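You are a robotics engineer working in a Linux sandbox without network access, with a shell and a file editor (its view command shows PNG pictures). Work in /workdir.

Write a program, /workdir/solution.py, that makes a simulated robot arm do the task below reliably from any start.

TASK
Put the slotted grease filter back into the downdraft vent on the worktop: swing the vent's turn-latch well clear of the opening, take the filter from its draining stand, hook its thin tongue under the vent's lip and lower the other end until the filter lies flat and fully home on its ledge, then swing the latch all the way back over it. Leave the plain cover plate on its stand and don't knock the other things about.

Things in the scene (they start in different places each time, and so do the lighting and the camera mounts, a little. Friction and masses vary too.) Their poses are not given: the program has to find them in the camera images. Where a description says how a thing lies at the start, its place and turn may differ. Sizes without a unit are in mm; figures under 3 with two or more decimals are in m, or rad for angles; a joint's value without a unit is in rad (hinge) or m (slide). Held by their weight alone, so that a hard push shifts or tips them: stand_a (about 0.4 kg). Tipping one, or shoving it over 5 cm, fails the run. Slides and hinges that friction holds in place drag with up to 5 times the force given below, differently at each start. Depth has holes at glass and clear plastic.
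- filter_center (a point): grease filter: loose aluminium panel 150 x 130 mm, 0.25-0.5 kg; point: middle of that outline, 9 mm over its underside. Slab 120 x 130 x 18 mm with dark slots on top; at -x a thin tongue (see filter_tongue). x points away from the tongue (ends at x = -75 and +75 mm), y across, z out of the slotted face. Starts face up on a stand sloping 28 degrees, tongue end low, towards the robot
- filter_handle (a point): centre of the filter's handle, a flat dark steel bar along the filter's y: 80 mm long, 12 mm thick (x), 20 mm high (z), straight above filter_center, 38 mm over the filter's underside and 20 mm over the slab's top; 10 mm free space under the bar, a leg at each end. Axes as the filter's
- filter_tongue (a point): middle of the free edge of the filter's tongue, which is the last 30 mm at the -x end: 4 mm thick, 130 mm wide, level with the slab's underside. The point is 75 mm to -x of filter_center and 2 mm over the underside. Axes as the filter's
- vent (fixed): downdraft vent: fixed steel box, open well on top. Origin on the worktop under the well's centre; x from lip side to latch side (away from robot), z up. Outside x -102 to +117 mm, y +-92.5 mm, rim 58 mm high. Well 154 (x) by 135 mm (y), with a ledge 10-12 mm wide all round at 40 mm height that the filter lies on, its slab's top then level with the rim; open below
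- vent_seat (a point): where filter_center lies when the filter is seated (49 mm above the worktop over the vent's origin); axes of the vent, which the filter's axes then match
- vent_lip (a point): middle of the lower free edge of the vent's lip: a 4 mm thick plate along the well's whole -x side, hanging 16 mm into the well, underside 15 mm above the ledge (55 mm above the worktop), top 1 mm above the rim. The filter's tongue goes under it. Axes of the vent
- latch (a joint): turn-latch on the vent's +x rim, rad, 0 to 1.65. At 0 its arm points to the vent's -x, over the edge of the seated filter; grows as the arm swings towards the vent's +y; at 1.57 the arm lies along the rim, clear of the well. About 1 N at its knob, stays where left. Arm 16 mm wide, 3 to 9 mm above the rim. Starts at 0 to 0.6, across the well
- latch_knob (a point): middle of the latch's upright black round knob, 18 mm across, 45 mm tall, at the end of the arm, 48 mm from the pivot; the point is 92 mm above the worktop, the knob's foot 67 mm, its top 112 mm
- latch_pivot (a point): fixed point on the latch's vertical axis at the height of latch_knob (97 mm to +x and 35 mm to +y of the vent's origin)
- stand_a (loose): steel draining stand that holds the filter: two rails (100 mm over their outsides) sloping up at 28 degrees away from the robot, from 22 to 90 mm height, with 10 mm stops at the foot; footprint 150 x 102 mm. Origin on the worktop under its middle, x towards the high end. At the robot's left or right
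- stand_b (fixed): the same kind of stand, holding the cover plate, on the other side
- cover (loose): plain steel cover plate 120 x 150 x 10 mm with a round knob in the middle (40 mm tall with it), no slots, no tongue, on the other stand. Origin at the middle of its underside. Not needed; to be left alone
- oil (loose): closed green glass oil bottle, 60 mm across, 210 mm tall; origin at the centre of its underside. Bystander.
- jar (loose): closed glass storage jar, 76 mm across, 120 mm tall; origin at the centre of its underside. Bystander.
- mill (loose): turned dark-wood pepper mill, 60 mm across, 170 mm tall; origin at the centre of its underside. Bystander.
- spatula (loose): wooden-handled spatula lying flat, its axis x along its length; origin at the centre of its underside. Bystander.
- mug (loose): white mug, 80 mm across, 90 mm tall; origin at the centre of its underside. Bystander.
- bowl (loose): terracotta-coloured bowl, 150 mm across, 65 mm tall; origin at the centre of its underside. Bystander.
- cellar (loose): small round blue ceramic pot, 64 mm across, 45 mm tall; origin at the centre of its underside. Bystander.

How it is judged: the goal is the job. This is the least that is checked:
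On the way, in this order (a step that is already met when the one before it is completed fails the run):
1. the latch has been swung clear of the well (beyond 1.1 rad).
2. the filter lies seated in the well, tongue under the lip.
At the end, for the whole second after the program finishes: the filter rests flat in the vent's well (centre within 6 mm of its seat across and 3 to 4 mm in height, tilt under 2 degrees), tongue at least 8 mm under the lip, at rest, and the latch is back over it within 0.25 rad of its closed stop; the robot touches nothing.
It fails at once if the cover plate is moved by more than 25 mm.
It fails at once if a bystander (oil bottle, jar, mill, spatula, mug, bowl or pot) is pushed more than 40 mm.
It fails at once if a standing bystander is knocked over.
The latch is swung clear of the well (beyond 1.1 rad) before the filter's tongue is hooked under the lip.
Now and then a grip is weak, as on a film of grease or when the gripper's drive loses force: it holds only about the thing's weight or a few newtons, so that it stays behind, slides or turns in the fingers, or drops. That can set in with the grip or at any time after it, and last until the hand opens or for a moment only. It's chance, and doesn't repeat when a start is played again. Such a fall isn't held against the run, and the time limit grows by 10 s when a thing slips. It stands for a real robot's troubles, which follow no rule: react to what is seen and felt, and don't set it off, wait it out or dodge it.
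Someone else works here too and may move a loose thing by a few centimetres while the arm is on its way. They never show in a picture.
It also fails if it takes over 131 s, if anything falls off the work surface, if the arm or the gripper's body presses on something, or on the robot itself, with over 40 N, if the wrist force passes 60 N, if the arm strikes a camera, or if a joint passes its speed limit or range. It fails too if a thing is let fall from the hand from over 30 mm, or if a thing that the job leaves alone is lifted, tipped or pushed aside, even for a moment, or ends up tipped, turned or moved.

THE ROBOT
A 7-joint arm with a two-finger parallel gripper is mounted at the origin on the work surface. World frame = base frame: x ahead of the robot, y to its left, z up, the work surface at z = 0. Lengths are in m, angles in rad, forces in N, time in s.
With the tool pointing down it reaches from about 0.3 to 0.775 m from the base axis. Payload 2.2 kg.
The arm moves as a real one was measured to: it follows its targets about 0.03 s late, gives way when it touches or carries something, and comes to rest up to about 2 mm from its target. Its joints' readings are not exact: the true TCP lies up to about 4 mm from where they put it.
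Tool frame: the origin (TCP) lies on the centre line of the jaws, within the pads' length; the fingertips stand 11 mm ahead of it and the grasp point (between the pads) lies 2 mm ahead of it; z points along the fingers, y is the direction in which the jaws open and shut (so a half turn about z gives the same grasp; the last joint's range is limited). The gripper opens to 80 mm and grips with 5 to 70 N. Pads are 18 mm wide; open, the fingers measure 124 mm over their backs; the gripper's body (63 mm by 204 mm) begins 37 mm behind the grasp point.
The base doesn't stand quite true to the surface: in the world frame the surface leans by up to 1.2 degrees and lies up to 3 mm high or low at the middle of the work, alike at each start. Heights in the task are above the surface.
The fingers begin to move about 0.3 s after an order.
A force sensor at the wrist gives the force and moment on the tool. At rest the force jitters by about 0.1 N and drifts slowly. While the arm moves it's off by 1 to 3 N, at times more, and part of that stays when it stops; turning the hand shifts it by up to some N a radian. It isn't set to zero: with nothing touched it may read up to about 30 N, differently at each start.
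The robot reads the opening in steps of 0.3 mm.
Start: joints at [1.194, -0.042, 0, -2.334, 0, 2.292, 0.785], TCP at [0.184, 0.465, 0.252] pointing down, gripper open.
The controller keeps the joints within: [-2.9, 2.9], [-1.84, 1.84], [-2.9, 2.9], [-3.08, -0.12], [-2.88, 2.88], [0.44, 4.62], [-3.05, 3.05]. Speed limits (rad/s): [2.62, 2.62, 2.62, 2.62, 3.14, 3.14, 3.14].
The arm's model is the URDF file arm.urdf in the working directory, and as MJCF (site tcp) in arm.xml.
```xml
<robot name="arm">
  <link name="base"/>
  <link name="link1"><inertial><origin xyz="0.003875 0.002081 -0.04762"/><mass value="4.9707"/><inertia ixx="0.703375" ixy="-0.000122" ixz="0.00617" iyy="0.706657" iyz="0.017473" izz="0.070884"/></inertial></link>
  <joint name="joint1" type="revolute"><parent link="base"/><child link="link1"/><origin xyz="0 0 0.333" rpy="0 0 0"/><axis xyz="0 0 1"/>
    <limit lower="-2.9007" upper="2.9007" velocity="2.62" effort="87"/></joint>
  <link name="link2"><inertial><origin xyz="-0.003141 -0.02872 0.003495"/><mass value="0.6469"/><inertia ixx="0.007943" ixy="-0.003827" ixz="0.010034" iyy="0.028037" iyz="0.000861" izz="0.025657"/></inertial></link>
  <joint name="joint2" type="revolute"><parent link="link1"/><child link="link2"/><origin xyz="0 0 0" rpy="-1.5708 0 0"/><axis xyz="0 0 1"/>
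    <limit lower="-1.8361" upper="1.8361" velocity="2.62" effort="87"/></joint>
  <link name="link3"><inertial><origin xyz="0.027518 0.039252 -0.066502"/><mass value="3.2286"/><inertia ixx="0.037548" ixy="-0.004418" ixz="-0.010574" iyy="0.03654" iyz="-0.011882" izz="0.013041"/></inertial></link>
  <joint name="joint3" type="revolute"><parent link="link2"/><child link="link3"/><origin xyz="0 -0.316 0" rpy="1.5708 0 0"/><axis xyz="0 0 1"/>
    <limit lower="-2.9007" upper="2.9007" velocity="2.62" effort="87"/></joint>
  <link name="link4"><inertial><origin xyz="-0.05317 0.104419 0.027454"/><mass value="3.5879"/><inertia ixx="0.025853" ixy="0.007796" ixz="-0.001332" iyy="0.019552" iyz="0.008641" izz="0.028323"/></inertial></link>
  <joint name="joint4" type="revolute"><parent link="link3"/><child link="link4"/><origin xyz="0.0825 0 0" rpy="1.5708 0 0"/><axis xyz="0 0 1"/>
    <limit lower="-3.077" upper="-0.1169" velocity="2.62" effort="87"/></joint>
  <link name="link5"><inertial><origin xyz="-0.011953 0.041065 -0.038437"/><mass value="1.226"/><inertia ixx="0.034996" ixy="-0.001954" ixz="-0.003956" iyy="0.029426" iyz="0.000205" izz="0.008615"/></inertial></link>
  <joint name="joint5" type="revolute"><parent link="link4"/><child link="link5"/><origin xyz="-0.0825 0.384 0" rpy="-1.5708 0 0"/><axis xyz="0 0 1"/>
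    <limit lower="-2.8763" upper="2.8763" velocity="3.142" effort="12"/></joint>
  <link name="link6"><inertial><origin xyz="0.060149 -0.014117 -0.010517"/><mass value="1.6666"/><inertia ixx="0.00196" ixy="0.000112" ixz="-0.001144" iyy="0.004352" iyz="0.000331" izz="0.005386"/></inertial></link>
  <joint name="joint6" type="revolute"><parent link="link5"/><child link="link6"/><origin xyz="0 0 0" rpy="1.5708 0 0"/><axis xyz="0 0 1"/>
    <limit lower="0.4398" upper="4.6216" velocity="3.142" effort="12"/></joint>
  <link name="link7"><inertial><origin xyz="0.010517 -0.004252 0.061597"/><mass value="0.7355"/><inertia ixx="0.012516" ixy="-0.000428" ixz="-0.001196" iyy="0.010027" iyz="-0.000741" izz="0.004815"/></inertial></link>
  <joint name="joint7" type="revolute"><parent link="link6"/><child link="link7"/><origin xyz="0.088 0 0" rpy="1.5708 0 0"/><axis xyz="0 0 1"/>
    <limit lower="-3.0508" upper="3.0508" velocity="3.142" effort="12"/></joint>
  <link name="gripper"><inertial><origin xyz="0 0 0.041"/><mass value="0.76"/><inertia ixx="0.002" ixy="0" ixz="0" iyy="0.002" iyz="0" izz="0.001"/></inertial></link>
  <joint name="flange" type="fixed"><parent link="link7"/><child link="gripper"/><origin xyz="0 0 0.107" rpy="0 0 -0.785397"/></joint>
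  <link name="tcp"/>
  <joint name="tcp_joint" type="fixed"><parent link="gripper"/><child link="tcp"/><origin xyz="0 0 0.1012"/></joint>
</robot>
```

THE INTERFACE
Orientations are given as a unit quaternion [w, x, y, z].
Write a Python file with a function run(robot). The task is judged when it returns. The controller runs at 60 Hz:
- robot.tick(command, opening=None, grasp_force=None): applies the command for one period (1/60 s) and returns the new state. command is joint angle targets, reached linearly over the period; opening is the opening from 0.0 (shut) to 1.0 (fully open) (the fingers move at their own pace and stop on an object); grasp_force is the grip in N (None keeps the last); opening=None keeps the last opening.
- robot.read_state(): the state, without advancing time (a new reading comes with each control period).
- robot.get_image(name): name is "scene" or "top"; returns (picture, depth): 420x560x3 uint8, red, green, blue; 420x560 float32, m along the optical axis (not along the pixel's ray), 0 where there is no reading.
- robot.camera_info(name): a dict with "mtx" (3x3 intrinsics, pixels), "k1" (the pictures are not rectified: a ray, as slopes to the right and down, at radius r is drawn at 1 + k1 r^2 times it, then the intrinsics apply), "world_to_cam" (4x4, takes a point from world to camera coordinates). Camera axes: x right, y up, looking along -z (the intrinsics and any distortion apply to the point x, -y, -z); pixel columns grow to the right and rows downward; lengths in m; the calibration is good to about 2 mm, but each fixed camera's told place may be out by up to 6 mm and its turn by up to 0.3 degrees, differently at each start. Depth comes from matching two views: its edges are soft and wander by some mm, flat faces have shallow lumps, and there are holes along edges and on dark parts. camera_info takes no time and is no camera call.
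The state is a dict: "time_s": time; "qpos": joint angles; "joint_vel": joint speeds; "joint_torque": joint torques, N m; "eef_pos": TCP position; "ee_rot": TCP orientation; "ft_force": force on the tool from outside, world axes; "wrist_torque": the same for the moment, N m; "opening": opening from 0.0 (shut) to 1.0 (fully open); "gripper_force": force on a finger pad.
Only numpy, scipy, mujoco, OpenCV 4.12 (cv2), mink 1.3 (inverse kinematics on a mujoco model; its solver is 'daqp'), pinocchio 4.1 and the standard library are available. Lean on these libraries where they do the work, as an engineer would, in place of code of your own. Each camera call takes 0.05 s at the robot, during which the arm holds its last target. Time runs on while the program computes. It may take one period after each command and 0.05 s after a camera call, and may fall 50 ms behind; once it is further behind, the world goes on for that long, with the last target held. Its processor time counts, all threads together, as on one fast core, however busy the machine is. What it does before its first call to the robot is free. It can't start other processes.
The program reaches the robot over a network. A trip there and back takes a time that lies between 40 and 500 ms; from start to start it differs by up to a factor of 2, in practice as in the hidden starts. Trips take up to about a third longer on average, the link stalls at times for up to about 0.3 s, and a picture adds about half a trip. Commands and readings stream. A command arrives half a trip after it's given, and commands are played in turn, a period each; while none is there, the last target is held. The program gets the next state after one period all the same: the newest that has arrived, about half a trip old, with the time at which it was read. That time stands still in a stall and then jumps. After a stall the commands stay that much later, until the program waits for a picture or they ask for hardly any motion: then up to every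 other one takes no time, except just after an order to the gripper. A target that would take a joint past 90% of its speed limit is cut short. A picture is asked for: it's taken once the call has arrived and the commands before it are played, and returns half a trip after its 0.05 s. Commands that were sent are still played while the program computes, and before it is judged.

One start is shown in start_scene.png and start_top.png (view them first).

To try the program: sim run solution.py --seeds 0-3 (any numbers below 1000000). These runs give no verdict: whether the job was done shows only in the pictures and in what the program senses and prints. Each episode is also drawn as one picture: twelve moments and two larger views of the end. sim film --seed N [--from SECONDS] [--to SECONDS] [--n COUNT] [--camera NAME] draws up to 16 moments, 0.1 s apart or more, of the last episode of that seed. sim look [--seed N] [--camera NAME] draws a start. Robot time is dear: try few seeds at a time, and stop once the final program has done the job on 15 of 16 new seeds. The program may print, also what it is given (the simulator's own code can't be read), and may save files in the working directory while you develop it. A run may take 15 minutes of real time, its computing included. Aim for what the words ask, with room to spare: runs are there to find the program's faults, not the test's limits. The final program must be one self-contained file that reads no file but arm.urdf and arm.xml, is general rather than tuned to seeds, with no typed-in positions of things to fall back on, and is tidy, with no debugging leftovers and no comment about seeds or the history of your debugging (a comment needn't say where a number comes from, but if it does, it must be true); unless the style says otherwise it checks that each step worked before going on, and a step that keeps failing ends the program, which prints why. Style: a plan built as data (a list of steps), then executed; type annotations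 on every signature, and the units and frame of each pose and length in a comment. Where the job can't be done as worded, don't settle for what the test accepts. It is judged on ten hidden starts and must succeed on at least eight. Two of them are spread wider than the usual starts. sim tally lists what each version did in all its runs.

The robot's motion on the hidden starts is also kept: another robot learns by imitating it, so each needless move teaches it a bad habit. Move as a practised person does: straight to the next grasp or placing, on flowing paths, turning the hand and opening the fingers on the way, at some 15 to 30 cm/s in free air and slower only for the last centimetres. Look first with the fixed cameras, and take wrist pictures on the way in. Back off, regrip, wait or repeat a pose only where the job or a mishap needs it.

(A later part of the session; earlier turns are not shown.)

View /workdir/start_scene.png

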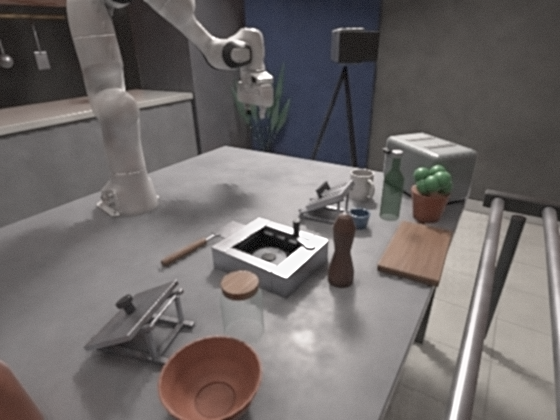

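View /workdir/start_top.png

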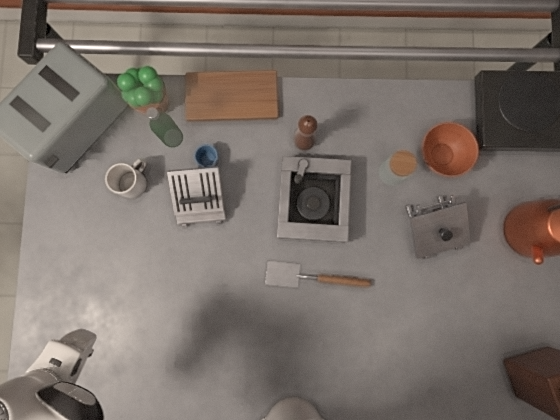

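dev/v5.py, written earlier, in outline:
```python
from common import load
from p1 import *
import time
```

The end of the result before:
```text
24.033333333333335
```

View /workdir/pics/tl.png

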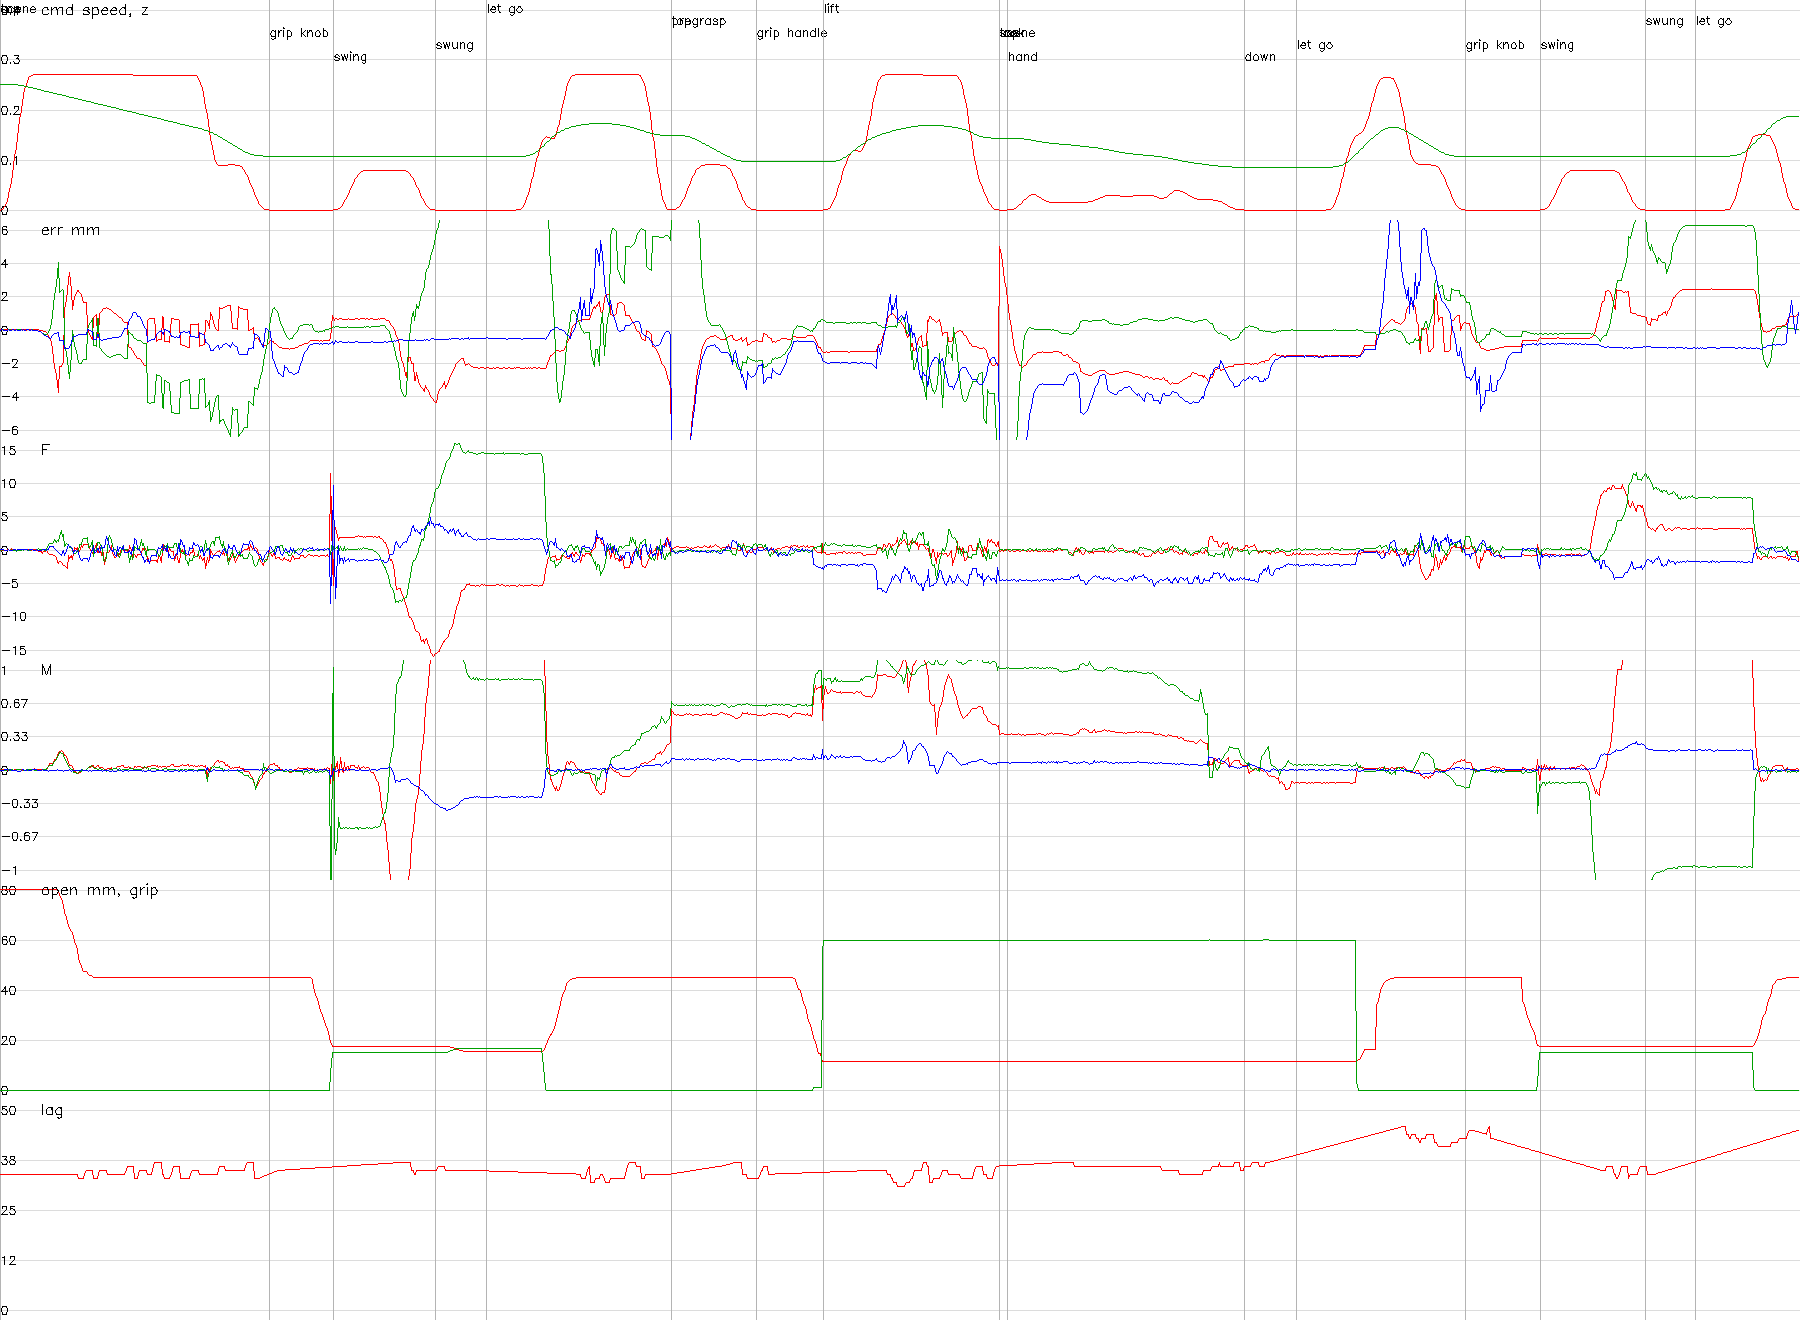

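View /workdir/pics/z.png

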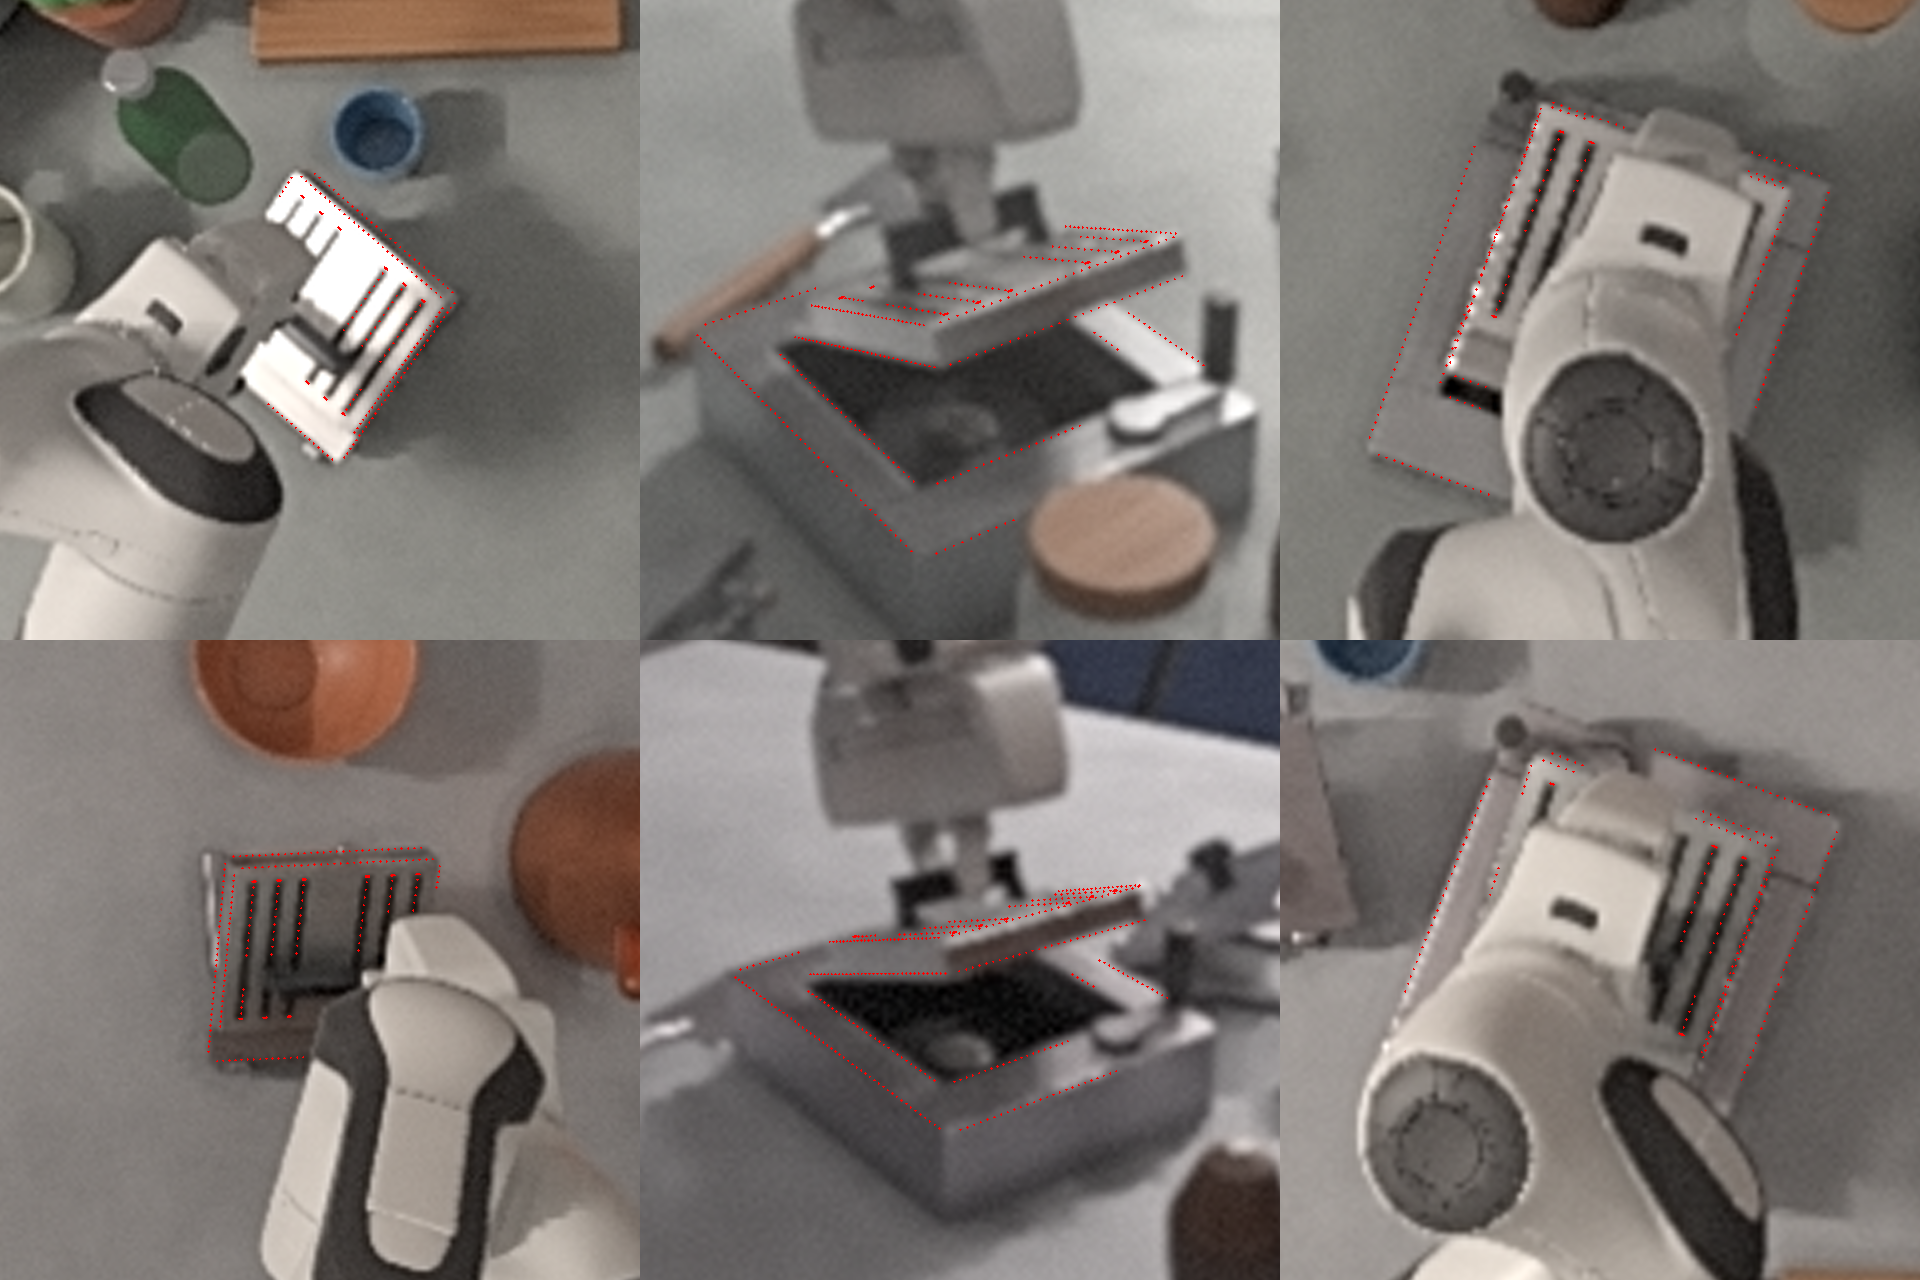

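```bash
cd /workdir; cat > dev/v6.py <<'E'
from v5 import *
import pickle
rows=[]
for name in("a_0","a_3"):
    L=pickle.load(open(f"data/{name}.pkl","rb"));_,_,hand,H,vent,cams,bench,tg=[m for m in L["marks"] if m[1]=="hand"][0]
    V=[View(*im,L[n+"_info"],cams[n]) for _,n,im,_ in L["imgs"]]
    g=hand@H
    for vs in(V[3:5],V[3:4],V[4:5]):
      for tr in((.004,.004,.004,.02,.01,.01),(.004,.004,.004,.02,.02,.05)):
        fit=refine(vs,FILTER_SHAPE,g,tr);print(len(vs),to_coords(inv(g)@fit.frame)*1e3,fit.spread*1e3,fit.slots)
    for v in V[:2]+V[3:5]:
        fit=refine([v],VENT_SHAPE,vent,(.01,.01,.01,1e-5,1e-5,.05));print("vent",to_coords(inv(vent)@fit.frame)*1e3)
    rows.append(np.hstack([overlay(V[1],[(VENT_SHAPE,vent)],apply(vent,[0,0,.05]),64,5)]+[overlay(v,[(FILTER_SHAPE,g)],g[:3,3],40,8) for v in V[3:5]]))
cv2.imwrite("pics/z.png",np.vstack(rows))
E
python dev/v6.py
```

View /workdir/pics/z.png

```text
2 [ 0.8  1.5  1.3 -1.1  2.8 13.6] [0.6 0.3 0.4 5.8 6.4 6.1] 14
2 [ 0.7  1.5  1.3 -1.4  5.7 12.3] [0.6 0.3 0.4 5.9 7.9 7.7] 14
1 [ 9.6  1.4  0.4  2.1  7.3 -0.7] [2.4 1.4 0.6 6.7 7.3 9.3] 3
1 [10.1  1.1  0.7 33.9 18.4  2.9] [ 2.4  1.7  0.7  7.1 11.3 25.4] 3
1 [ 0.4  1.7  1.6 -4.1  0.2 11.5] [ 0.6  0.4  1.7 17.6  9.6  6.5] 4
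1 [ 0.2  1.8  1.6 -8.9  0.8 11.4] [ 0.7  0.4  1.8 17.5 17.6  8.2] 4
vent [ 0.3 -0.4 -3.  -0.6  0.   0. ]
vent [ -0.4   1.1  -0.8 -15.   -0.    0. ]
vent [-3.4  0.9 -1.  -1.   0.  -0. ]
vent [-0.3  0.4 -1.7 -9.8  0.   0. ]
2 [ -3.1  -3.1  -1.    3.5  -3.2 -35.7] [0.5 0.4 0.4 7.2 6.5 6.3] 9
2 [ -3.1  -3.2  -1.    6.8  -1.2 -37.2] [0.5 0.4 0.4 7.3 8.1 7.9] 8
1 [  1.7  -1.7  -4.9  -0.2  11.3 -26.6] [3.2 2.7 0.6 7.4 7.6 9.8] 0
1 [  0.8   2.4  -2.4  18.3  48.  -24.4] [ 3.   2.7  0.7  8.1 10.3 38.4] 1
1 [-2.8 -2.8  0.5  1.  -1.5  0.1] [ 0.7  0.4  1.5 16.3  9.5  6.3] 5
1 [-2.7 -2.8  0.4  1.5 -4.7 -0.4] [ 0.7  0.4  1.6 16.5 16.6  8.1] 5
vent [-0. -0.  0.  0.  0.  0.]
vent [ 0.7 -0.6  0.6  2.1  0.  -0. ]
vent [0.1 2.4 0.5 6.8 0.  0. ]
vent [-1.3  0.1  3.   2.5  0.   0. ]
```

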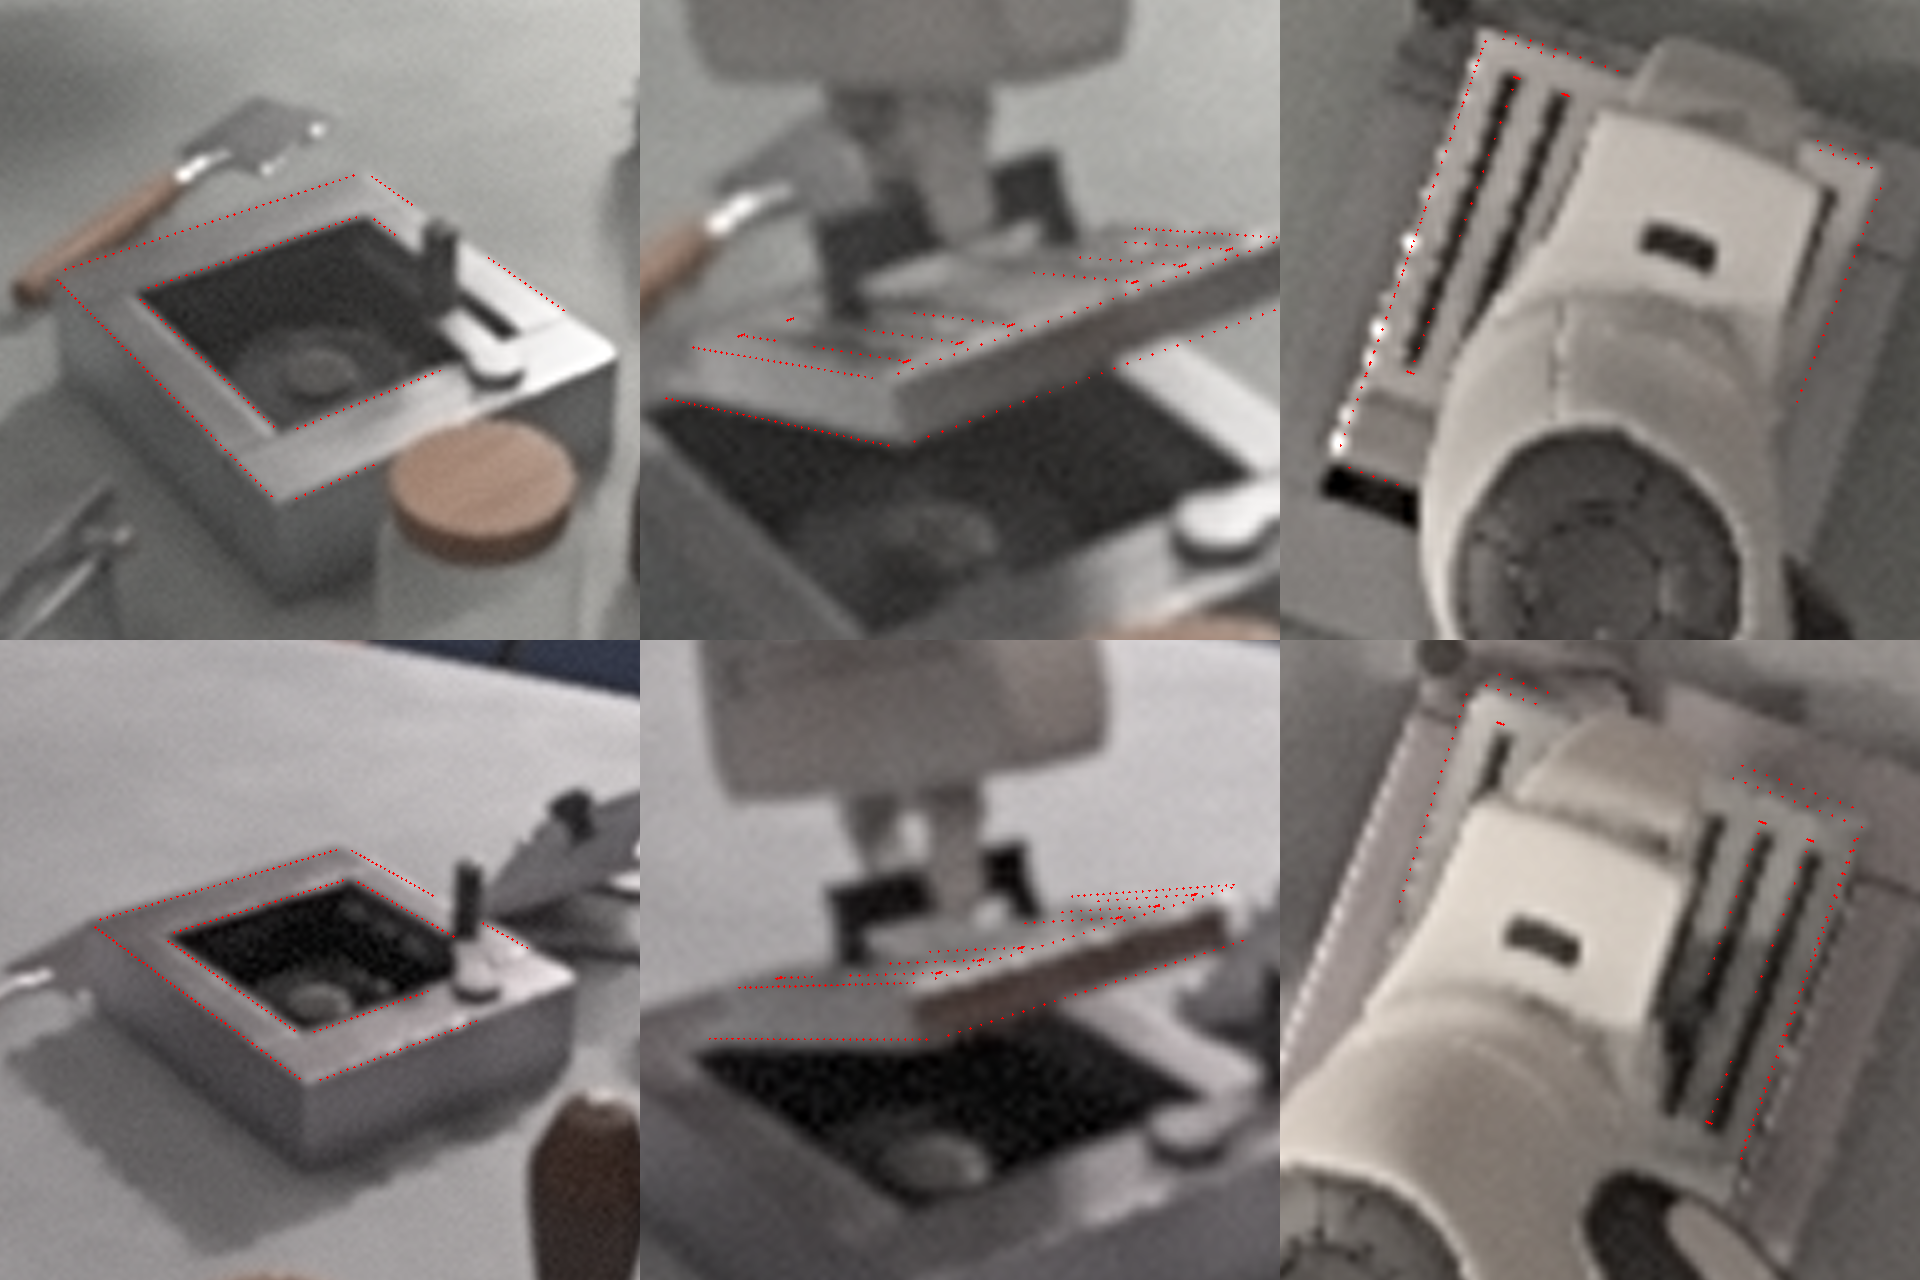

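```bash
cd /workdir; cat > dev/js.py <<'E'
import sys,pickle,numpy as np
np.set_printoptions(precision=2,suppress=True,linewidth=200)
for n in sys.argv[1:]:
    L=pickle.load(open(f"data/{n}.pkl","rb"));T=L["ticks"];Q=np.array([t[0] for t in T]);V=np.array([t[3]["joint_vel"] for t in T]);ts=np.array([t[3]["time_s"] for t in T])
    c=abs(np.diff(Q,axis=0))*60;print(n,"cmd",c.max(0),c.argmax(0),"\n  meas",abs(V).max(0),abs(V).argmax(0),"\n range",Q.min(0),Q.max(0),[m[:2] for m in L["marks"]])
    print(" time gaps",[(i,round(x,2)) for i,x in enumerate(np.diff(ts)) if x>.07])
E
python dev/js.py a_0 a_3; python dev/tl.py a_3
```

View /workdir/pics/tl.png

```text
a_0 cmd [0.77 0.65 0.33 1.02 0.95 0.65 1.98] [ 766 1118  769 1115  497  459  497] 
  meas [0.76 0.67 0.28 1.03 0.95 0.68 1.98] [ 800 1161  523 1154  532  495  531] 
 range [-0.31 -0.18 -0.16 -2.58 -0.83  2.28 -1.08] [ 1.19  0.67  0.12 -1.69  0.02  3.05  1.04] [(216, 'grip knob'), (267, 'swing'), (349, 'swung'), (390, 'let go'), (538, 'pregrasp'), (606, 'grip handle'), (660, 'lift'), (801, 'look'), (807, 'hand'), (997, 'down'), (1039, 'let go'), (1174, 'grip knob'), (1234, 'swing'), (1318, 'swung'), (1358, 'let go')]
 time gaps [(129, np.float64(0.07)), (472, np.float64(0.08)), (537, np.float64(0.82)), (702, np.float64(0.07)), (744, np.float64(0.07)), (800, np.float64(1.58)), (1102, np.float64(0.18)), (1219, np.float64(0.24)), (1389, np.float64(0.18))]
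a_3 cmd [2.   0.67 1.64 1.07 1.37 0.63 2.  ] [ 734 1109  742 1106  737 1095  723] 
  meas [2.12 0.73 1.67 1.12 1.38 0.65 2.03] [ 756 1131  756 1126  748 1120  748] 
 range [-0.81 -0.06 -0.93 -2.65 -0.86  2.29 -2.6 ] [ 1.19  0.61  0.18 -1.82  1.08  3.17  0.79] [(177, 'grip knob'), (216, 'swing'), (281, 'swung'), (310, 'let go'), (518, 'pregrasp'), (586, 'grip handle'), (630, 'lift'), (806, 'look'), (812, 'hand'), (1002, 'down'), (1031, 'let go'), (1165, 'grip knob'), (1206, 'swing'), (1290, 'swung'), (1318, 'let go')]
 time gaps [(379, np.float64(0.08)), (517, np.float64(0.64)), (570, np.float64(0.08)), (805, np.float64(1.0))]
23.366666666666667
```

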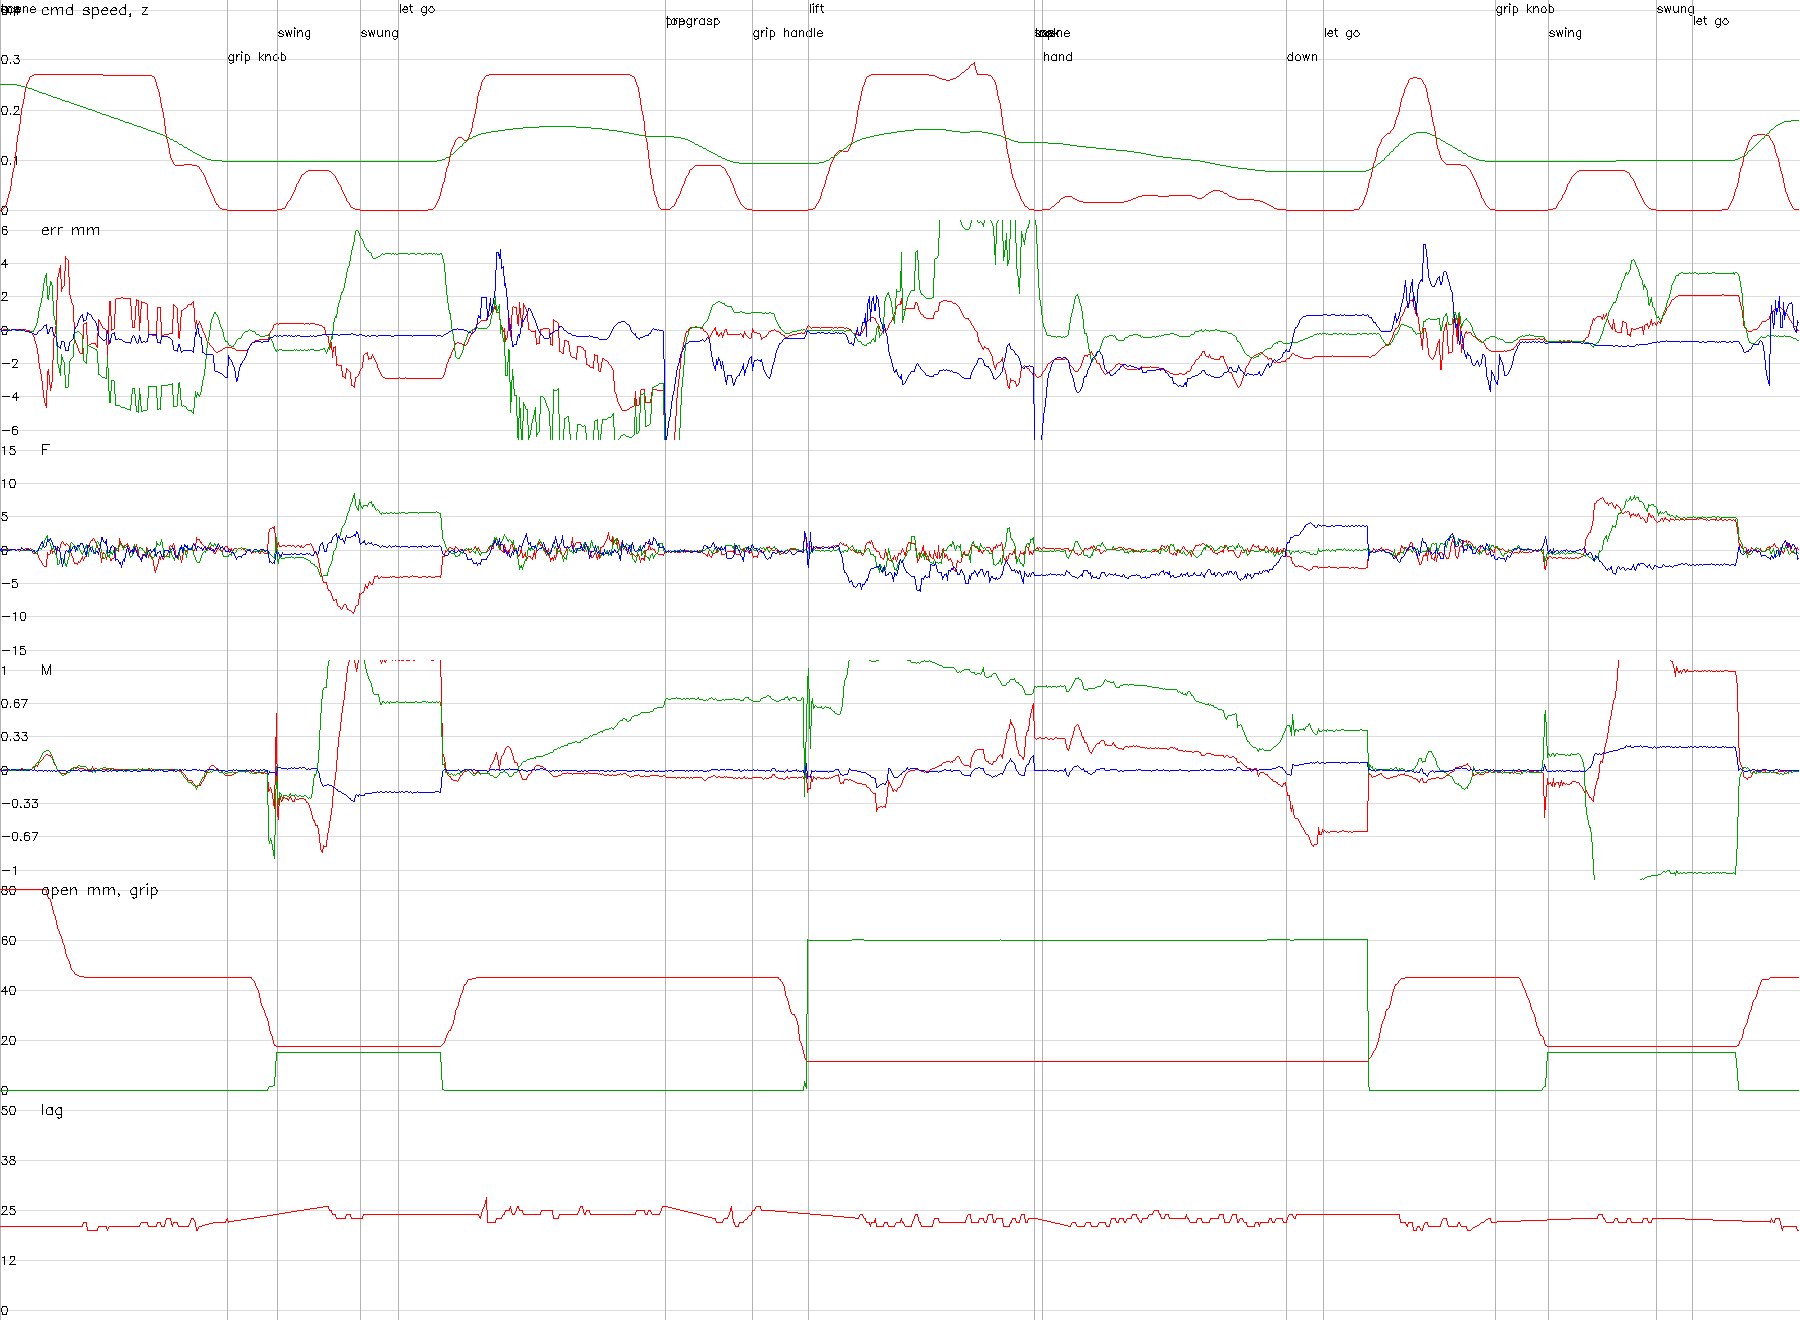

